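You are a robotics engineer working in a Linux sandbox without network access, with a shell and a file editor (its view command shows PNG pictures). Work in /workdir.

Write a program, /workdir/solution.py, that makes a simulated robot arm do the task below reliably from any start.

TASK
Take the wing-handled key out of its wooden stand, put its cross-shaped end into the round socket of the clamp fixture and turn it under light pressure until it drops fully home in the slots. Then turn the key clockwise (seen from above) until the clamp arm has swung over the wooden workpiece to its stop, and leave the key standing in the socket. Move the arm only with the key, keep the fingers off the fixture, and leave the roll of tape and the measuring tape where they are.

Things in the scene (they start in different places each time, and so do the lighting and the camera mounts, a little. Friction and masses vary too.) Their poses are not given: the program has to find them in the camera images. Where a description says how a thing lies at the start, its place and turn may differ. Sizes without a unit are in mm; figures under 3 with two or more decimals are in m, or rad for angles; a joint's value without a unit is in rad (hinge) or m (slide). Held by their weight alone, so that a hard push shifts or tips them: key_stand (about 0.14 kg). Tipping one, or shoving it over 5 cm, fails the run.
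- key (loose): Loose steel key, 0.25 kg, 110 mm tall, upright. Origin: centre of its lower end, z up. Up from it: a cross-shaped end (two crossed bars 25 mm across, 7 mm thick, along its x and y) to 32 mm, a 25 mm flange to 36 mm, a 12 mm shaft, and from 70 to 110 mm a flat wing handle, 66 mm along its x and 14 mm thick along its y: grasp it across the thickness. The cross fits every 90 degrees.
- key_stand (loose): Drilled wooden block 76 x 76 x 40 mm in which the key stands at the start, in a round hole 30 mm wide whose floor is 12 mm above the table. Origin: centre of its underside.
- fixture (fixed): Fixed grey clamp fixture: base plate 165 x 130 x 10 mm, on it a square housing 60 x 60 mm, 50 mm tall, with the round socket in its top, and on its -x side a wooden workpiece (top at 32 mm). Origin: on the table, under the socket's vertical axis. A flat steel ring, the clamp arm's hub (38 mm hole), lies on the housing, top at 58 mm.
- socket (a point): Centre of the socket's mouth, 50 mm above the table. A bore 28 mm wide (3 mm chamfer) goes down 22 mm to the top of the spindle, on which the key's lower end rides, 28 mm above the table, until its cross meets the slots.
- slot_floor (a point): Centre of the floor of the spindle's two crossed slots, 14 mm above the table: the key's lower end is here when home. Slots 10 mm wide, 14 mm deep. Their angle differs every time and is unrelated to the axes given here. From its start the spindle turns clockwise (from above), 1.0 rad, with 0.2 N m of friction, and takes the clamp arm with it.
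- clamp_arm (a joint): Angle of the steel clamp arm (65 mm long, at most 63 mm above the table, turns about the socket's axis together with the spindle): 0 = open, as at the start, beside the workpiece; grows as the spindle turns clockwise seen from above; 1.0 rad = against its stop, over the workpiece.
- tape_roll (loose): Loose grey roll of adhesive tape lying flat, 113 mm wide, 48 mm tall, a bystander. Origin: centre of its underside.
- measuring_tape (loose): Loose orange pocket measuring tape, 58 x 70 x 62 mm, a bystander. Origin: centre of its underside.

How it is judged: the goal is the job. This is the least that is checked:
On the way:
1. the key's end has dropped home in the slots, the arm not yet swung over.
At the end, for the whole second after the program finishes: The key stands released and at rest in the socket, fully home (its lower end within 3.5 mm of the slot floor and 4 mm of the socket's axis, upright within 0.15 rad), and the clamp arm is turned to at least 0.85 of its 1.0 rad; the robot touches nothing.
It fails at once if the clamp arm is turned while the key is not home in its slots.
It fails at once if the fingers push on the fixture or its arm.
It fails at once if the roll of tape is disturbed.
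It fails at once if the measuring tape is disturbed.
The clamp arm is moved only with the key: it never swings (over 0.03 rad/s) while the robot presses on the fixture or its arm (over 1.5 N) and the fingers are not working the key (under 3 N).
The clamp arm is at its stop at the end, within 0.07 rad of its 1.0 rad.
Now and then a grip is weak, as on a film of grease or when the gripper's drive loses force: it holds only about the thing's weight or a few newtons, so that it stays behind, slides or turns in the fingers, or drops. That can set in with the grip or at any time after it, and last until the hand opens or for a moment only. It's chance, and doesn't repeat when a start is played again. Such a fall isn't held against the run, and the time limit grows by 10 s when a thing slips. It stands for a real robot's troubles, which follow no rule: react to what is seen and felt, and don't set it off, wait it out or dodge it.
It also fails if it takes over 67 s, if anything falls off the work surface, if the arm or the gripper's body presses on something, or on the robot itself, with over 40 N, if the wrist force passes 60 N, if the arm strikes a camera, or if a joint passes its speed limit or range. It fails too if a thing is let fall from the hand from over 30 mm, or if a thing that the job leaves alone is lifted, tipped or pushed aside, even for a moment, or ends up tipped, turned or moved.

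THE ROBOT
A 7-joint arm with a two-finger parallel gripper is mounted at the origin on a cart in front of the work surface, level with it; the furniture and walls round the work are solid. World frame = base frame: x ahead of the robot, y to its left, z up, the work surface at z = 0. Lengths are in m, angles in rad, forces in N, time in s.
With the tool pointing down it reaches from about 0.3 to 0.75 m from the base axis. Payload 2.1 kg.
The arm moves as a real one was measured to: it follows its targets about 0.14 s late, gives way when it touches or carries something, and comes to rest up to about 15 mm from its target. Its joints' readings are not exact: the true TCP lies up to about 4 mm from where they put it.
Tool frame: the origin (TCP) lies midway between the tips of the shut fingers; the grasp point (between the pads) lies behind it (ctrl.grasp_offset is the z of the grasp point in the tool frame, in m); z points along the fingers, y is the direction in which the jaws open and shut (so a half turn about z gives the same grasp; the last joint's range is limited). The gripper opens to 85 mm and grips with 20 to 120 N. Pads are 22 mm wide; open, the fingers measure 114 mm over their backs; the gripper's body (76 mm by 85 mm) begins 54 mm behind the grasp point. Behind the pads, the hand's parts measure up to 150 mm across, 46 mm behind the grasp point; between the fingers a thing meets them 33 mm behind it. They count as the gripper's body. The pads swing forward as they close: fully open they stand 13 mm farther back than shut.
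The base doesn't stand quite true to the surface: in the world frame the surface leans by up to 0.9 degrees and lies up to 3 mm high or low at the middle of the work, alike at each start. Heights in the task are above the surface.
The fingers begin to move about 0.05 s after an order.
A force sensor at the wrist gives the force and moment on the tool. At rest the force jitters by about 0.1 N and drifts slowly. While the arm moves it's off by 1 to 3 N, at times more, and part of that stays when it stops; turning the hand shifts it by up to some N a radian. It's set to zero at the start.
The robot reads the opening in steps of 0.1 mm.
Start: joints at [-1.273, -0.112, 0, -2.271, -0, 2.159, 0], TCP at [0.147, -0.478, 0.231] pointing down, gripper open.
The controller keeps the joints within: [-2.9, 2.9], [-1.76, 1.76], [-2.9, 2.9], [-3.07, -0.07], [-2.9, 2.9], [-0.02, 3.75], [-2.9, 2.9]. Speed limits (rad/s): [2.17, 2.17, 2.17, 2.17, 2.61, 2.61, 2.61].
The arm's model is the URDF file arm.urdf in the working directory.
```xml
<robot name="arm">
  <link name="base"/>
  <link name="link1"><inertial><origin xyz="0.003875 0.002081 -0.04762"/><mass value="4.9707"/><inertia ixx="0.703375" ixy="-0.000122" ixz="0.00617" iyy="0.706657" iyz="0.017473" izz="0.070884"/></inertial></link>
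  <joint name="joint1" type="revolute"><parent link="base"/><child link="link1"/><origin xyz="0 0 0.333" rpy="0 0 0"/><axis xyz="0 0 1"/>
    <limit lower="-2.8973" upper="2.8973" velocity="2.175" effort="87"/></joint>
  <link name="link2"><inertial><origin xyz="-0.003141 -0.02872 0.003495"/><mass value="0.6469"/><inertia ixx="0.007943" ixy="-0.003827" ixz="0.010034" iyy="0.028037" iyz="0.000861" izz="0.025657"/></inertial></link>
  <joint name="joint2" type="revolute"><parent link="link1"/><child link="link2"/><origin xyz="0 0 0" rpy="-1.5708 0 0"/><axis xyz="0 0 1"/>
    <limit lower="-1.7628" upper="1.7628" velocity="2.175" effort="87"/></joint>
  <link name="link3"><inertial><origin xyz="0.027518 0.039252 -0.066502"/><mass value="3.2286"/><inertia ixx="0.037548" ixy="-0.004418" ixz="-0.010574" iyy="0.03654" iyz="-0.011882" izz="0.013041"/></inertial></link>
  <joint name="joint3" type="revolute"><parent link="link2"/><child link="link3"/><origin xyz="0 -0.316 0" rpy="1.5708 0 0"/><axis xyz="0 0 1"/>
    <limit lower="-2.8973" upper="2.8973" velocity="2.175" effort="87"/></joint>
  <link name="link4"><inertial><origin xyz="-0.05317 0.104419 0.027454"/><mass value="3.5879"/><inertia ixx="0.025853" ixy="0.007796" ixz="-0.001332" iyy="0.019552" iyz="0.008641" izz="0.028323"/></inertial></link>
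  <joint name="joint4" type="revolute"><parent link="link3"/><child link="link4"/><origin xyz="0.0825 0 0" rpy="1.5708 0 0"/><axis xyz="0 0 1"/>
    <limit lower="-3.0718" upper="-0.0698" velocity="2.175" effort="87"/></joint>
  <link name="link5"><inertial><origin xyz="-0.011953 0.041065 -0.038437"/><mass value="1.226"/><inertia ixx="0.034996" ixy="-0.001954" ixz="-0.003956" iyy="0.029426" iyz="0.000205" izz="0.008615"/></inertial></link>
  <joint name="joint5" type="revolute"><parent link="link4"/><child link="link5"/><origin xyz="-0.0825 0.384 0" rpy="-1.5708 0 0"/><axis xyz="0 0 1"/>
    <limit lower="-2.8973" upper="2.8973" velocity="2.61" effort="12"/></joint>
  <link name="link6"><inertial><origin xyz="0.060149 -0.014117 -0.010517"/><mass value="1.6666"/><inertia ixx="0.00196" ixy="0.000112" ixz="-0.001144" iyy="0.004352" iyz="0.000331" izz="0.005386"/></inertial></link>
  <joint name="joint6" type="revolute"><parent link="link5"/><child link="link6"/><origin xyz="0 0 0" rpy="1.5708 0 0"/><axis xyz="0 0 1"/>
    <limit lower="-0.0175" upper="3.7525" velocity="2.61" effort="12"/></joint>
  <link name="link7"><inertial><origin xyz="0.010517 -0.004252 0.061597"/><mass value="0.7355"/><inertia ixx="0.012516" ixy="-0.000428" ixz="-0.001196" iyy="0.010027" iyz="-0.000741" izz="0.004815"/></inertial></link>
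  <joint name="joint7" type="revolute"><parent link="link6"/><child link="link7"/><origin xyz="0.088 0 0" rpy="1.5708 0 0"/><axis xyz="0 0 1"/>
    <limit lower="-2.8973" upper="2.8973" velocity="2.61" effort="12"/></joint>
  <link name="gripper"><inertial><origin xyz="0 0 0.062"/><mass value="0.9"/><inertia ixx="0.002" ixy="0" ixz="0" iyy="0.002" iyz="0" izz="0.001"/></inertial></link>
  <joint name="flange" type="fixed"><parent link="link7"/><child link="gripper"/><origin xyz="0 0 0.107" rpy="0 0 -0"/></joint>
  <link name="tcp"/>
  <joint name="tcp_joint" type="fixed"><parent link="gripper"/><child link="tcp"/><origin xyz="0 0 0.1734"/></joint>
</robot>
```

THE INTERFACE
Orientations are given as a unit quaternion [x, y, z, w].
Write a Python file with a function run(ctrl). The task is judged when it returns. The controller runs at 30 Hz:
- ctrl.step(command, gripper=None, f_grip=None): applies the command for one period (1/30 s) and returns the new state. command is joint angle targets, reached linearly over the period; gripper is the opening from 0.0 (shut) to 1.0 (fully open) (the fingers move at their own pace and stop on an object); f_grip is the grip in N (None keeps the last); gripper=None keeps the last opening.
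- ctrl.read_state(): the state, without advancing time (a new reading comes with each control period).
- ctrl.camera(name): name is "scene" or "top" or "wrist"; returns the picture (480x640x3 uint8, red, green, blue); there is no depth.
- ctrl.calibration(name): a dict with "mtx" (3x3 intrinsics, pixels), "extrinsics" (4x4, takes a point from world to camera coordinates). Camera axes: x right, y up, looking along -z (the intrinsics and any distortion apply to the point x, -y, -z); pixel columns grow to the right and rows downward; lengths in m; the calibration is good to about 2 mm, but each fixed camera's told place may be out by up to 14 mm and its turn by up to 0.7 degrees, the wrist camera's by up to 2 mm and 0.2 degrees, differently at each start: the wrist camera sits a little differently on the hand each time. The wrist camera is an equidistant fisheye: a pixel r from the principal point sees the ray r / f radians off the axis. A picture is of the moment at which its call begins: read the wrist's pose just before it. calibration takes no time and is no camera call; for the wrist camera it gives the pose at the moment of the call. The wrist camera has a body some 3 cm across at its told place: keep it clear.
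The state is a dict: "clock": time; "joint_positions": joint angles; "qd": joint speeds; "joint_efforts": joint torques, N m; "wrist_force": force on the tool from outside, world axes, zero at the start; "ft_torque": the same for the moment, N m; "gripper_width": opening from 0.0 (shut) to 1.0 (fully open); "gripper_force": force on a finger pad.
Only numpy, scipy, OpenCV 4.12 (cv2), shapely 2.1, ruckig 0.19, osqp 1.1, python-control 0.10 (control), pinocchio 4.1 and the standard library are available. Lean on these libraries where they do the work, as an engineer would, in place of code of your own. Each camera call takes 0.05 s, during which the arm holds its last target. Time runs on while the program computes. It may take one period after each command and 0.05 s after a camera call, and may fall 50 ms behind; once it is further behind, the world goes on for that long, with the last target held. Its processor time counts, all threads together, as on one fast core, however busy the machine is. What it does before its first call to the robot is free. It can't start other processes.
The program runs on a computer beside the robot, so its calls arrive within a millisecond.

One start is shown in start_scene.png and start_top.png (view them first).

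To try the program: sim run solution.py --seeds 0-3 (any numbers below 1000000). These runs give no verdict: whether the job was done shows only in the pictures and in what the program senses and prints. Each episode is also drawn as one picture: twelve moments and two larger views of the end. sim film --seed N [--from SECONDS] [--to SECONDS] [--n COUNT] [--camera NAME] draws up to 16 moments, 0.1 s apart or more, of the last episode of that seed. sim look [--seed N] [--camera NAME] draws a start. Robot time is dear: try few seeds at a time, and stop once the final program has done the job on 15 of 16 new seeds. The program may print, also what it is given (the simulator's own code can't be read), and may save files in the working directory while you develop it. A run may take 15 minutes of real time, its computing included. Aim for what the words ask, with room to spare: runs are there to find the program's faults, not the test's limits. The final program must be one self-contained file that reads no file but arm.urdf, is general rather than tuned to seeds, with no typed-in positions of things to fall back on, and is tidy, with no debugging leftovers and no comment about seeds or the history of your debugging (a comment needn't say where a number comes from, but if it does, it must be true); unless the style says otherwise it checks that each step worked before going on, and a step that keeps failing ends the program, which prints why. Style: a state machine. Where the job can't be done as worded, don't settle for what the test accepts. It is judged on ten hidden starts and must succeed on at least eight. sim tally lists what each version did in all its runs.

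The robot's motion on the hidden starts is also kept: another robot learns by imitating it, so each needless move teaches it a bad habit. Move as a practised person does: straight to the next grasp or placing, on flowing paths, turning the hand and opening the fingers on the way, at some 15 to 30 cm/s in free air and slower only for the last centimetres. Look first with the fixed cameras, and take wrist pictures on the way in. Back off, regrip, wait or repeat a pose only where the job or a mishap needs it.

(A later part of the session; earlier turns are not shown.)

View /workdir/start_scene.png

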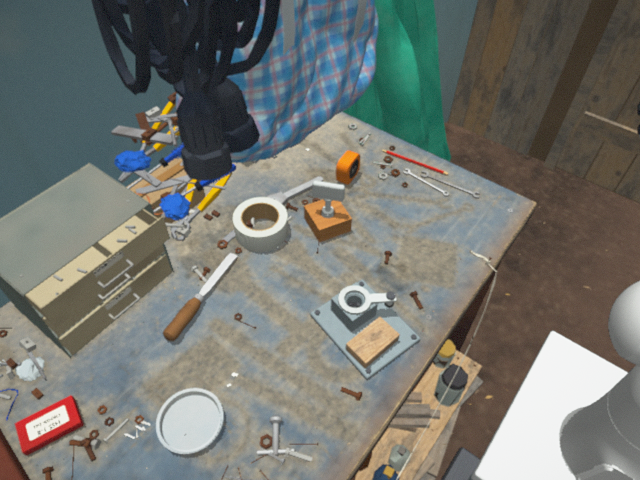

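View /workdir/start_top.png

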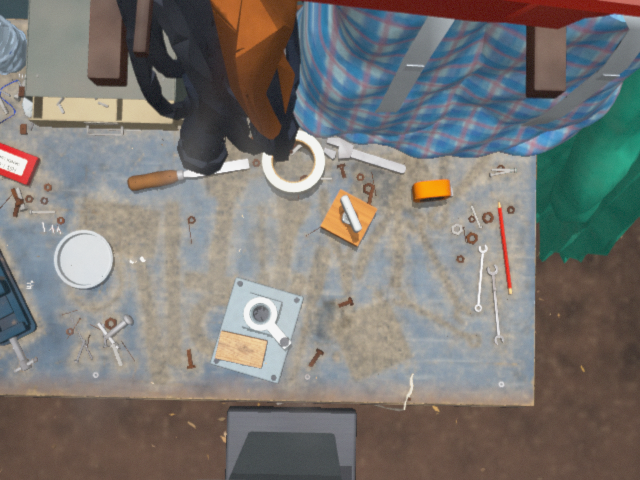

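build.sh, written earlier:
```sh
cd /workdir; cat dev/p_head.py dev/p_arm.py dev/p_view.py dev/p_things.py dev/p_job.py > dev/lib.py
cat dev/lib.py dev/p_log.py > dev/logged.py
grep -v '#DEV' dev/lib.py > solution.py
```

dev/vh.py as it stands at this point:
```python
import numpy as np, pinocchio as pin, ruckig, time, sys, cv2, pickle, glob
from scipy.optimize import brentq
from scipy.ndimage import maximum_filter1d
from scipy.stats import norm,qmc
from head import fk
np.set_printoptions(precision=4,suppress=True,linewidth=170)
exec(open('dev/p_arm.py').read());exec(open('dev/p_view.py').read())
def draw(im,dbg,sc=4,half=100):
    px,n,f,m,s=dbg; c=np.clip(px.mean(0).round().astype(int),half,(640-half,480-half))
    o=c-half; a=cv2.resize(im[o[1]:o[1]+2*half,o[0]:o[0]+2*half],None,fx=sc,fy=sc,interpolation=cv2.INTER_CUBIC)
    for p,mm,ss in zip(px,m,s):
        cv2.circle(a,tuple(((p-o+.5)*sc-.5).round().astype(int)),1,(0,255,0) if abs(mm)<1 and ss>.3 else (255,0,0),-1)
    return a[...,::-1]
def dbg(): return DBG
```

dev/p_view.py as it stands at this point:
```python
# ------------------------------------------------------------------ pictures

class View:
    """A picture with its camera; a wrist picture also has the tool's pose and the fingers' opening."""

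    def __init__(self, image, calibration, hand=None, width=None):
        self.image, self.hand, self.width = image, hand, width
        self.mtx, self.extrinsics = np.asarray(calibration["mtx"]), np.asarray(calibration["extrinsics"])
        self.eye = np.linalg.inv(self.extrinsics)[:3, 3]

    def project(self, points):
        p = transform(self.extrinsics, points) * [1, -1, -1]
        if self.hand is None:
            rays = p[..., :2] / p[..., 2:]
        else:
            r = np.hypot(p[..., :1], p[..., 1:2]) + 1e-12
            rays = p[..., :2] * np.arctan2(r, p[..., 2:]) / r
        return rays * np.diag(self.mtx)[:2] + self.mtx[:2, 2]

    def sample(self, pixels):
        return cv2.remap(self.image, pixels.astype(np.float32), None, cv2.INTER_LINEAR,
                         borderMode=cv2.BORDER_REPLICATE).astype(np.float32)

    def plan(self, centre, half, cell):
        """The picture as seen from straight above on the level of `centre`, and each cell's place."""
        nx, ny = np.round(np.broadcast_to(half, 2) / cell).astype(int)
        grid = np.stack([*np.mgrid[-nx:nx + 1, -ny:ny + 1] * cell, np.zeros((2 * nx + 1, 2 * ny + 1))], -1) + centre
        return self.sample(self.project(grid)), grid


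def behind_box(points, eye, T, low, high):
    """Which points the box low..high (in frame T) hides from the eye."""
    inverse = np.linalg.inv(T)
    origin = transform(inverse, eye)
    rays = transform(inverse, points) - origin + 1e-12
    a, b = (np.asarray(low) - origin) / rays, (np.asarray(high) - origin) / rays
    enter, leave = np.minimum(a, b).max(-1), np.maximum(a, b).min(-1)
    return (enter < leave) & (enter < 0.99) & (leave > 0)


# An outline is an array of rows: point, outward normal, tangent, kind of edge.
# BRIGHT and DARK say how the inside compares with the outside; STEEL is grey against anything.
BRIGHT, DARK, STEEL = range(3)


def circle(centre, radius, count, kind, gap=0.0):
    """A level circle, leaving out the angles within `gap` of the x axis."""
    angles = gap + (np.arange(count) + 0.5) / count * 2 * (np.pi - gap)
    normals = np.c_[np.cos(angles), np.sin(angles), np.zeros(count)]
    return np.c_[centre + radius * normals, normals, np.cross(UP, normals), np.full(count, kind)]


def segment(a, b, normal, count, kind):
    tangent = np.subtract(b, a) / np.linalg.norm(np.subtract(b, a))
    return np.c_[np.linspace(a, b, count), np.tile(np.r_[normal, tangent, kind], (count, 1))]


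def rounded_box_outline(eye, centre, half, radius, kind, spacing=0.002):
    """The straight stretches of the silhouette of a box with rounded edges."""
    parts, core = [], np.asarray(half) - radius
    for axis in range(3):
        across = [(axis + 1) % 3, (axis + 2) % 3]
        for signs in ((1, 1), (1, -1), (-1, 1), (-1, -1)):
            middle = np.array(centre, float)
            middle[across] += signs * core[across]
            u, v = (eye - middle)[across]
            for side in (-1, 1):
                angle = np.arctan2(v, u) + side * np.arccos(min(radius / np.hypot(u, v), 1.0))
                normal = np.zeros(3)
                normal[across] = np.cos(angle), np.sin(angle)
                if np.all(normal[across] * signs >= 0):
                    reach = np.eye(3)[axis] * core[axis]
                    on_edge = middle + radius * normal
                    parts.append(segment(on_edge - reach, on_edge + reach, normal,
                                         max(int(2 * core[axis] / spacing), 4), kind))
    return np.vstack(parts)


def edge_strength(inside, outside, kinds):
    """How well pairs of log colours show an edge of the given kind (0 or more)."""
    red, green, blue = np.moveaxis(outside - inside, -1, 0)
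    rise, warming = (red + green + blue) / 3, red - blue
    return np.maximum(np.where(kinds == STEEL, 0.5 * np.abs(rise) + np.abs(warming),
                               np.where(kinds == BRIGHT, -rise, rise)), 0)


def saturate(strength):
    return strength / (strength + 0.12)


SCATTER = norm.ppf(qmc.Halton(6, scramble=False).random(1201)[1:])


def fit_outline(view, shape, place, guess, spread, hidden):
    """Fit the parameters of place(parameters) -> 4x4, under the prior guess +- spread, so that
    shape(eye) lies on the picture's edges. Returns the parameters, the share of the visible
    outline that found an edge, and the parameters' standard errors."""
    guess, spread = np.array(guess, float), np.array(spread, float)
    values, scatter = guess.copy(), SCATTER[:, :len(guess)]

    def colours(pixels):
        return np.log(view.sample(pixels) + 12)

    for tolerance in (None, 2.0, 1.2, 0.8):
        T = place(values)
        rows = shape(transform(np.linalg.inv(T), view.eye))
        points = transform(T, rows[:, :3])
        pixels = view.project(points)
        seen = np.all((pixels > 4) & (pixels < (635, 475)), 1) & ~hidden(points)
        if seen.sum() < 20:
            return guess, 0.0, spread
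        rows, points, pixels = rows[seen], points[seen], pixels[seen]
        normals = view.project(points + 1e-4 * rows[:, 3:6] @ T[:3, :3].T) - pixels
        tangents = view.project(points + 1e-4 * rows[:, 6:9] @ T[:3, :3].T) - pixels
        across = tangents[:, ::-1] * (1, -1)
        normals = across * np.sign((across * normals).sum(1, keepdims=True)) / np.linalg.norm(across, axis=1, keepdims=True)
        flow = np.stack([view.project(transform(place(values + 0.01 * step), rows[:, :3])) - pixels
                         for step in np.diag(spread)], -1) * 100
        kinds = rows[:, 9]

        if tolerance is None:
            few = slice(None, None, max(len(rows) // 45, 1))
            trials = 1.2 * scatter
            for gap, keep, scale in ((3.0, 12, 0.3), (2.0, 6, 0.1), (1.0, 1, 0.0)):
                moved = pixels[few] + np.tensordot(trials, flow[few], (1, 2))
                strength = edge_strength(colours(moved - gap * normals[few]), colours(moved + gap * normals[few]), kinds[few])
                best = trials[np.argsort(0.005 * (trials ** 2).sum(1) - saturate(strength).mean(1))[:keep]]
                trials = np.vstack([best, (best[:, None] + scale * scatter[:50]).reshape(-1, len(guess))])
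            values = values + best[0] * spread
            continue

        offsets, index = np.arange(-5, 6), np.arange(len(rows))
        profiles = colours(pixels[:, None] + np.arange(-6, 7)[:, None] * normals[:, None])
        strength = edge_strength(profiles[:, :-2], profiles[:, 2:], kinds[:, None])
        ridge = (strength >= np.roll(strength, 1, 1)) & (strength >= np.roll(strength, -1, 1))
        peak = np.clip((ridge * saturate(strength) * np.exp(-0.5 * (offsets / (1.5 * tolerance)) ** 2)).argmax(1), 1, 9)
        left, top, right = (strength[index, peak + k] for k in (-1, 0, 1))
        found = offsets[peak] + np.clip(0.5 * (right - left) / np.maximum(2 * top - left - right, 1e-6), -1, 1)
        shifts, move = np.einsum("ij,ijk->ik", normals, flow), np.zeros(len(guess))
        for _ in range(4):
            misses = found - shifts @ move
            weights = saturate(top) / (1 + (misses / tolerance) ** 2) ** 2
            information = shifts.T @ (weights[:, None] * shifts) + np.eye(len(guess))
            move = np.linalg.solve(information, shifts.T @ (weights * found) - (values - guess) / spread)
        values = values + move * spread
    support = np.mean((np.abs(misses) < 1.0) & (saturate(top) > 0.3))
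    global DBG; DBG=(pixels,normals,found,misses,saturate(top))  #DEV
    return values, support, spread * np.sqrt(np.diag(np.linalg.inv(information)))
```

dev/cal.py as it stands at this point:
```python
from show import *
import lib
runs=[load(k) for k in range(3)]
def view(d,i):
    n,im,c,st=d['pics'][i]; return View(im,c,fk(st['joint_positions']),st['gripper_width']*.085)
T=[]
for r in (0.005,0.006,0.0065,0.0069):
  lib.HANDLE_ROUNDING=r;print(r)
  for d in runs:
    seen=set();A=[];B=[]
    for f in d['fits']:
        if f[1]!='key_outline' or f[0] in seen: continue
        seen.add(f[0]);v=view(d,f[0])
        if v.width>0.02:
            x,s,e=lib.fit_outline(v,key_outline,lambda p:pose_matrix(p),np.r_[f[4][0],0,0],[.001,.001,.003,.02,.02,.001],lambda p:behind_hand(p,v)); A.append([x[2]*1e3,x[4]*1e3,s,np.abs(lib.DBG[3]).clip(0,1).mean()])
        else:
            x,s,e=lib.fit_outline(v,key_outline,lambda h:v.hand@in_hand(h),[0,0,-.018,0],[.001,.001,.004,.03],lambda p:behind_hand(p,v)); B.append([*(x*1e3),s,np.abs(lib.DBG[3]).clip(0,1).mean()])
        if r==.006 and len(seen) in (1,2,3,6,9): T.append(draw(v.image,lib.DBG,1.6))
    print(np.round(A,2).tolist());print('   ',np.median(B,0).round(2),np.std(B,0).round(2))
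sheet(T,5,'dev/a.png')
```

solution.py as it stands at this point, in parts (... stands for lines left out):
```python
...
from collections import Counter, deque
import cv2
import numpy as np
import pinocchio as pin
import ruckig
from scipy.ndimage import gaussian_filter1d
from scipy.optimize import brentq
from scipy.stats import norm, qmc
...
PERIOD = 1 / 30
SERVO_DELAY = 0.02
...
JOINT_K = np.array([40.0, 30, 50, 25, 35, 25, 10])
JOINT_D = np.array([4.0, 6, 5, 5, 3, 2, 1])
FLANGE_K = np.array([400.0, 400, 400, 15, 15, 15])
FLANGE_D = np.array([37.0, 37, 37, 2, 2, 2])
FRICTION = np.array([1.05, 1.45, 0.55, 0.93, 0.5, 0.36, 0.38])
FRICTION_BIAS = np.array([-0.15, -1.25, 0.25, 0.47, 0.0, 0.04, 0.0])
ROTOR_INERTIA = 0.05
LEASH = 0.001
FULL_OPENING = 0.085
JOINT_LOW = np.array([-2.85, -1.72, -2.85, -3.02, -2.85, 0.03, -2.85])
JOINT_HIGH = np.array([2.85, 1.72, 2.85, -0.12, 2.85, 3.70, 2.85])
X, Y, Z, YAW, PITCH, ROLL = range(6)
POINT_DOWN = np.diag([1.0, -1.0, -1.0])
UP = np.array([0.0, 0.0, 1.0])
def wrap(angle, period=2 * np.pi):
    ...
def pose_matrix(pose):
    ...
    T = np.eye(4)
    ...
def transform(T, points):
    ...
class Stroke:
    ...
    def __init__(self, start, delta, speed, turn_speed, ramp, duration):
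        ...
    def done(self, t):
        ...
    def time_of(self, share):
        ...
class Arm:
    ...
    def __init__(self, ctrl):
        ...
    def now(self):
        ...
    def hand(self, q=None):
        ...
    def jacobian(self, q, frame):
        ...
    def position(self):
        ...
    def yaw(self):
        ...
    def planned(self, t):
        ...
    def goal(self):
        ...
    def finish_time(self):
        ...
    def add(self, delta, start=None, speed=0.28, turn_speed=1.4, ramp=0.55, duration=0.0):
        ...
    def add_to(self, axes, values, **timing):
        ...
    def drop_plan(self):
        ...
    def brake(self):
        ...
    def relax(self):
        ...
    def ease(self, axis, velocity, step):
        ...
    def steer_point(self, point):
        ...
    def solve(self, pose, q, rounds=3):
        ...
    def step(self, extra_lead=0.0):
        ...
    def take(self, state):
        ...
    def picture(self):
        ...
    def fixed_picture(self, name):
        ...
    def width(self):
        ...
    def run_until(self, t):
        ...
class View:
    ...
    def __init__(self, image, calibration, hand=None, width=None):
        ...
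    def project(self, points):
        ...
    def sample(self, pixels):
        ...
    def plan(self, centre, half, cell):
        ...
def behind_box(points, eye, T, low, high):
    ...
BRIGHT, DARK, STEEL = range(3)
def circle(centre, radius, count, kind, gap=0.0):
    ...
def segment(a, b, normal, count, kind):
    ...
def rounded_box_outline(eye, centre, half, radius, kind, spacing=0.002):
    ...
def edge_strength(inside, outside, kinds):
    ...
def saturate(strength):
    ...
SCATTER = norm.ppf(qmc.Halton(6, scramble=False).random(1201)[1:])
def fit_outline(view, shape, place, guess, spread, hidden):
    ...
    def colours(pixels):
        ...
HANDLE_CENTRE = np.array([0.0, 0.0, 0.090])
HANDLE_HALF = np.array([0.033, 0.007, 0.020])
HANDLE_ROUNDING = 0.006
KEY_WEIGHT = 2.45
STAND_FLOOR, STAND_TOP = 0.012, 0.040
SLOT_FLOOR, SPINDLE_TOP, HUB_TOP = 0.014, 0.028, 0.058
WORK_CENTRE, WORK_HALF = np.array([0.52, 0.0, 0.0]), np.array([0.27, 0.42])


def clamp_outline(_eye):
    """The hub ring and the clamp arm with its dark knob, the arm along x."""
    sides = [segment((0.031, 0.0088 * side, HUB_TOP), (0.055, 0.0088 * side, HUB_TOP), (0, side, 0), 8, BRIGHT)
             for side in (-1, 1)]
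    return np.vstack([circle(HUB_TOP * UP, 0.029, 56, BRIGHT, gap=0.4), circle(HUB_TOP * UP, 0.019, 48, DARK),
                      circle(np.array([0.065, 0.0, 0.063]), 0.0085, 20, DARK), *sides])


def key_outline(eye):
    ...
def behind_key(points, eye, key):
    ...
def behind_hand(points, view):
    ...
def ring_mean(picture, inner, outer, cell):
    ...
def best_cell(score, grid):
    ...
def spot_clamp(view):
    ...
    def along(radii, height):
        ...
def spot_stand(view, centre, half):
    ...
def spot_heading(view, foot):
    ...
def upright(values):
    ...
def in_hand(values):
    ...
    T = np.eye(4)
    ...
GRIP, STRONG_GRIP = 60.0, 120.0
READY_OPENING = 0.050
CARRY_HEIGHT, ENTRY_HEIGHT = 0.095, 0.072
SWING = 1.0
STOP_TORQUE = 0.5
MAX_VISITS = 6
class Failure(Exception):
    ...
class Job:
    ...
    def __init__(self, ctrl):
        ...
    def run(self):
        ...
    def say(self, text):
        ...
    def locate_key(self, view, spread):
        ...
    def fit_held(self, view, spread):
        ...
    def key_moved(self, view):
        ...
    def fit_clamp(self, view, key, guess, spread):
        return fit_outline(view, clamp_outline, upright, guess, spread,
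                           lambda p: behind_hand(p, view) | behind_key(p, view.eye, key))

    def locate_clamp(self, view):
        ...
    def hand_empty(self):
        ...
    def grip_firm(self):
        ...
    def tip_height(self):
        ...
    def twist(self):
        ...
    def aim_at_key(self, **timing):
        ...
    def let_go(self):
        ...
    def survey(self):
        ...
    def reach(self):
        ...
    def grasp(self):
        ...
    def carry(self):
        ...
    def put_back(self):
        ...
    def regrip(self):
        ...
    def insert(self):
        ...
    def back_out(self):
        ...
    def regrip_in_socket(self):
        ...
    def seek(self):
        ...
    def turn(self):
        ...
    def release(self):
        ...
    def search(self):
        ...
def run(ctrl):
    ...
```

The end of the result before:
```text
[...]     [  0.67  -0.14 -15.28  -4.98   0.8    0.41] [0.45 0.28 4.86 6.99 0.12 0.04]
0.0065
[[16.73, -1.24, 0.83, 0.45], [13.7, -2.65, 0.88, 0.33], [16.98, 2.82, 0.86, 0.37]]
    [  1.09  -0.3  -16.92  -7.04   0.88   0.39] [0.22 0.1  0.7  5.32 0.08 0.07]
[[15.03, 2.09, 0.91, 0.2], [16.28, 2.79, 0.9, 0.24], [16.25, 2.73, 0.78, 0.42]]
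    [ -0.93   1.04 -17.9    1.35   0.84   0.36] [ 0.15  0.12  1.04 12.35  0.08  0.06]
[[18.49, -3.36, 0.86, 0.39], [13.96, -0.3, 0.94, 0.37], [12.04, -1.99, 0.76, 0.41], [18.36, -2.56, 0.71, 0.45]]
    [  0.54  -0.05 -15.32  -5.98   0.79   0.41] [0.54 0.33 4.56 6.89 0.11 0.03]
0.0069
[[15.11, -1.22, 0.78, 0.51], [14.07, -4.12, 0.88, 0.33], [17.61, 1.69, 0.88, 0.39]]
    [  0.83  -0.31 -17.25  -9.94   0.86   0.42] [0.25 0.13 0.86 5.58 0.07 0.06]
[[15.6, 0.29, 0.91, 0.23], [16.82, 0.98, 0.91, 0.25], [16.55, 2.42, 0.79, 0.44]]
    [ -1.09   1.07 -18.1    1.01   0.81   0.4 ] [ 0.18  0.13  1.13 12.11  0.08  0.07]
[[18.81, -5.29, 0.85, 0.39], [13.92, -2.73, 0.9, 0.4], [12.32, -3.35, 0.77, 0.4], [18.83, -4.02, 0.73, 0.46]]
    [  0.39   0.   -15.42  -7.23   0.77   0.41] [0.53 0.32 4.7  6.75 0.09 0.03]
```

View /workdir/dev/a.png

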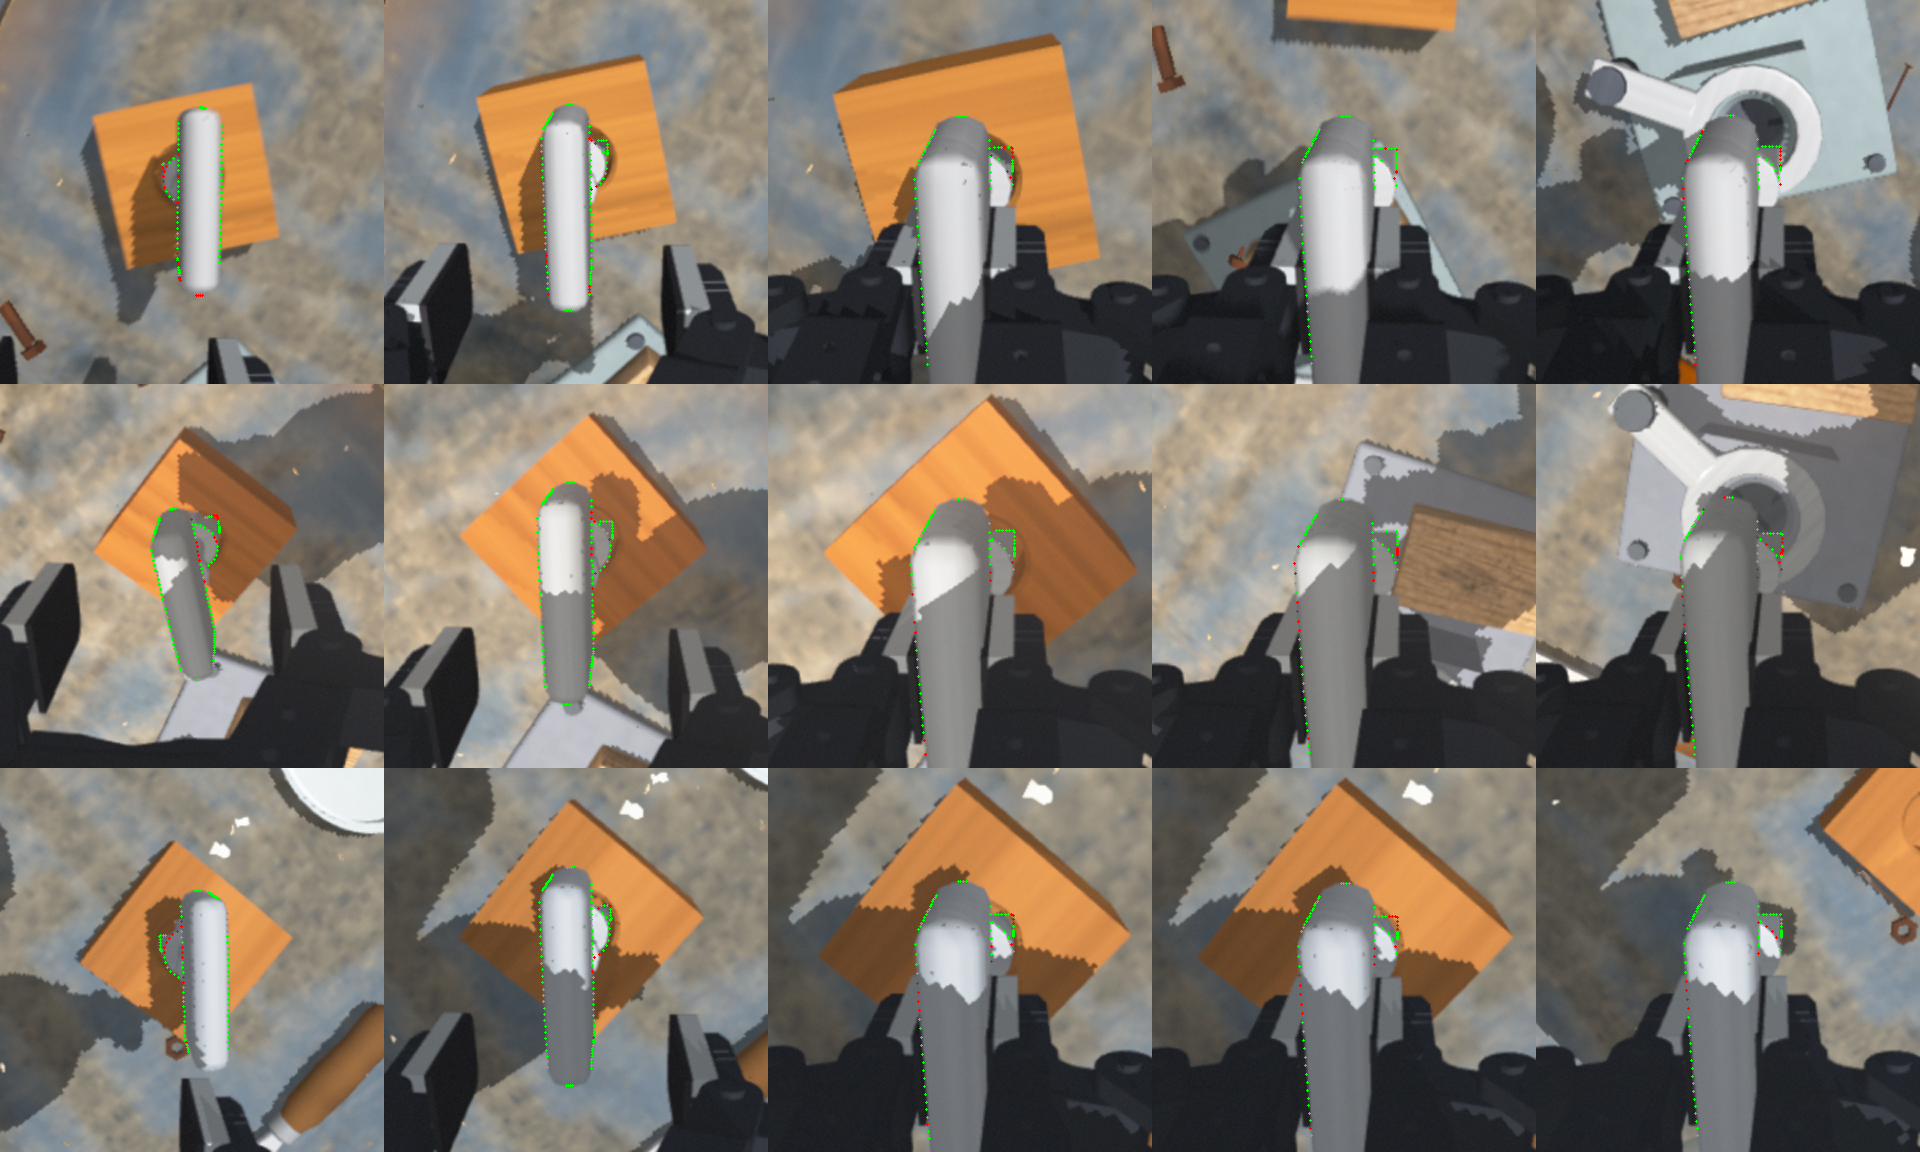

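```bash
cd /workdir; python3 - <<'E'
s=open('dev/p_view.py').read()
s=s.replace('''        profiles = colours(pixels[:, None] + np.arange(-6, 7)[:, None] * normals[:, None])
''','''        profiles = view.sample(pixels[:, None] + np.arange(-6, 7)[:, None] * normals[:, None])
        profiles /= profiles[:, 4:9].mean(1, keepdims=True) + 12
''').replace("DBG=(pixels,normals,found,misses,saturate(top))","DBG=(pixels,normals,found,misses,saturate(top)); global ROWS; ROWS=rows")
open('dev/p_view.py','w').write(s)
E
sh dev/build.sh; sed -i 's/for r in (0.005,0.006,0.0065,0.0069)/for r in (0.005,0.0055,0.006,0.0065)/' dev/cal.py; cat >> dev/cal.py <<'E'
lib.HANDLE_ROUNDING=.006
for d in runs:
    for f in d['fits']:
        if f[1] not in('clamp_outline','<lambda>') or f[4][2][0]>.001: continue
        v=view(d,f[0]); key=v.hand@in_hand(np.array([0,0,-.018,0])) if v.width<.02 else upright(np.r_[f[4][0][:3]+.014*UP,np.arctan2(v.hand[1,0],v.hand[0,0])])
        x,s,e=lib.fit_outline(v,clamp_outline,upright,f[4][0],[.003,.003,.005,.05],lambda p:behind_hand(p,v)|behind_key(p,v.eye,key))
        R=lib.ROWS;m=lib.DBG[3];r=np.hypot(R[:,0],R[:,1])
        print(x.round(4),round(s,2),[round(float(np.median(m[k])),2) for k in (abs(r-.029)<1e-4,r<.02,R[:,2]>.06,(r>.0295)&(R[:,2]<.06))])
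E
python3 dev/cal.py
```

```text
0.005
[[14.47, 0.32, 0.79, 0.43], [10.63, 2.69, 0.87, 0.39], [14.61, 6.97, 0.82, 0.38]]
    [  1.83  -0.33 -15.36  -5.17   0.84   0.43] [0.31 0.14 0.8  4.68 0.08 0.09]
[[12.82, 8.38, 0.88, 0.21], [13.92, 7.92, 0.93, 0.19], [14.51, 5.17, 0.76, 0.38]]
    [ -0.18   0.98 -16.6    6.36   0.84   0.33] [ 0.1   0.11  0.79 13.14  0.09  0.07]
[[15.75, 3.55, 0.85, 0.33], [11.65, 4.14, 0.9, 0.38], [11.01, 5.5, 0.78, 0.43], [16.15, 2.6, 0.68, 0.45]]
    [  1.17  -0.27 -14.68  -3.24   0.74   0.46] [0.64 0.4  3.82 7.93 0.13 0.05]
0.0055
[[15.13, -0.44, 0.8, 0.43], [11.44, 0.25, 0.9, 0.38], [15.39, 5.2, 0.8, 0.38]]
    [  1.59  -0.32 -15.66  -7.86   0.84   0.43] [0.28 0.12 0.7  5.31 0.08 0.1 ]
[[13.67, 5.85, 0.89, 0.2], [14.77, 6.18, 0.93, 0.19], [15.31, 3.1, 0.73, 0.39]]
    [ -0.44   0.98 -16.82   4.47   0.84   0.33] [ 0.1   0.11  0.87 13.17  0.1   0.08]
[[16.3, 1.94, 0.89, 0.34], [12.43, 2.55, 0.84, 0.4], [11.03, 0.66, 0.74, 0.42], [17.11, -0.34, 0.72, 0.45]]
    [  0.88  -0.24 -14.63  -4.96   0.78   0.45] [0.5  0.32 4.43 7.41 0.12 0.04]
0.006
[[14.25, -0.28, 0.76, 0.45], [11.69, -1.73, 0.9, 0.39], [16.24, 1.71, 0.81, 0.38]]
    [  1.29  -0.3  -16.    -9.81   0.88   0.43] [0.27 0.12 0.75 4.72 0.09 0.08]
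[[14.39, 3.91, 0.89, 0.21], [15.52, 4.5, 0.93, 0.21], [16.13, 0.21, 0.74, 0.4]]
    [ -0.69   1.02 -17.09   2.34   0.84   0.35] [ 0.11  0.12  0.91 13.19  0.11  0.07]
[[16.81, 0.25, 0.86, 0.33], [12.61, 0.55, 0.85, 0.4], [11.27, -0.83, 0.75, 0.41], [17.9, -2.94, 0.69, 0.45]]
    [  0.62  -0.17 -14.57  -6.41   0.8    0.44] [0.48 0.31 4.72 7.23 0.12 0.05]
0.0065
[[14.36, -0.44, 0.76, 0.45], [11.61, -3.89, 0.89, 0.39], [16.89, 0.64, 0.83, 0.39]]
    [  1.08  -0.29 -16.21 -11.98   0.86   0.44] [0.27 0.11 0.71 5.32 0.09 0.06]
[[15.1, 1.6, 0.89, 0.22], [16.25, 2.16, 0.91, 0.25], [16.79, -0.58, 0.71, 0.42]]
    [ -0.94   1.04 -17.36   1.1    0.84   0.39] [ 0.11  0.12  0.94 13.63  0.11  0.07]
[[17.41, -1.35, 0.87, 0.32], [13.03, -0.8, 0.83, 0.42], [11.75, -2.51, 0.74, 0.42], [18.57, -4.68, 0.72, 0.44]]
    [ 6.900e-01 -1.000e-02 -1.437e+01 -7.880e+00  7.700e-01  4.300e-01] [0.55 0.35 4.52 7.37 0.11 0.04]
[ 5.7990e-01 -1.0640e-01  1.6000e-03  3.7774e+00] 0.88 [0.08, 0.06, -0.02, -0.27]
[ 5.7980e-01 -1.0640e-01  1.3000e-03  3.7766e+00] 0.9 [0.02, 0.05, 0.03, -0.2]
[ 5.6730e-01  1.8680e-01 -1.0000e-04  4.5507e+00] 0.99 [0.03, 0.05, 0.14, -0.56]
[ 5.6750e-01  1.8670e-01 -1.0000e-04  4.5507e+00] 0.89 [0.06, 0.16, 0.09, -0.6]
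[ 5.6740e-01  1.8670e-01 -2.0000e-04  4.5505e+00] 0.88 [0.08, 0.21, 0.14, -0.57]
[ 5.6750e-01  1.8670e-01 -3.0000e-04  4.5519e+00] 0.92 [0.12, 0.21, 0.18, -0.59]
[5.6700e-01 1.8560e-01 1.4000e-03 3.5478e+00] 0.88 [0.11, 0.3, 0.02, -0.75]
[ 4.793e-01 -1.558e-01  2.300e-03  3.715e+00] 0.89 [0.15, 0.01, 0.08, 0.23]
[ 4.7930e-01 -1.5580e-01  2.7000e-03  3.7148e+00] 0.92 [0.18, 0.09, 0.06, 0.32]
[ 0.479  -0.1557  0.0043  2.7091] 0.9 [0.18, 0.12, -0.55, -0.21]
```

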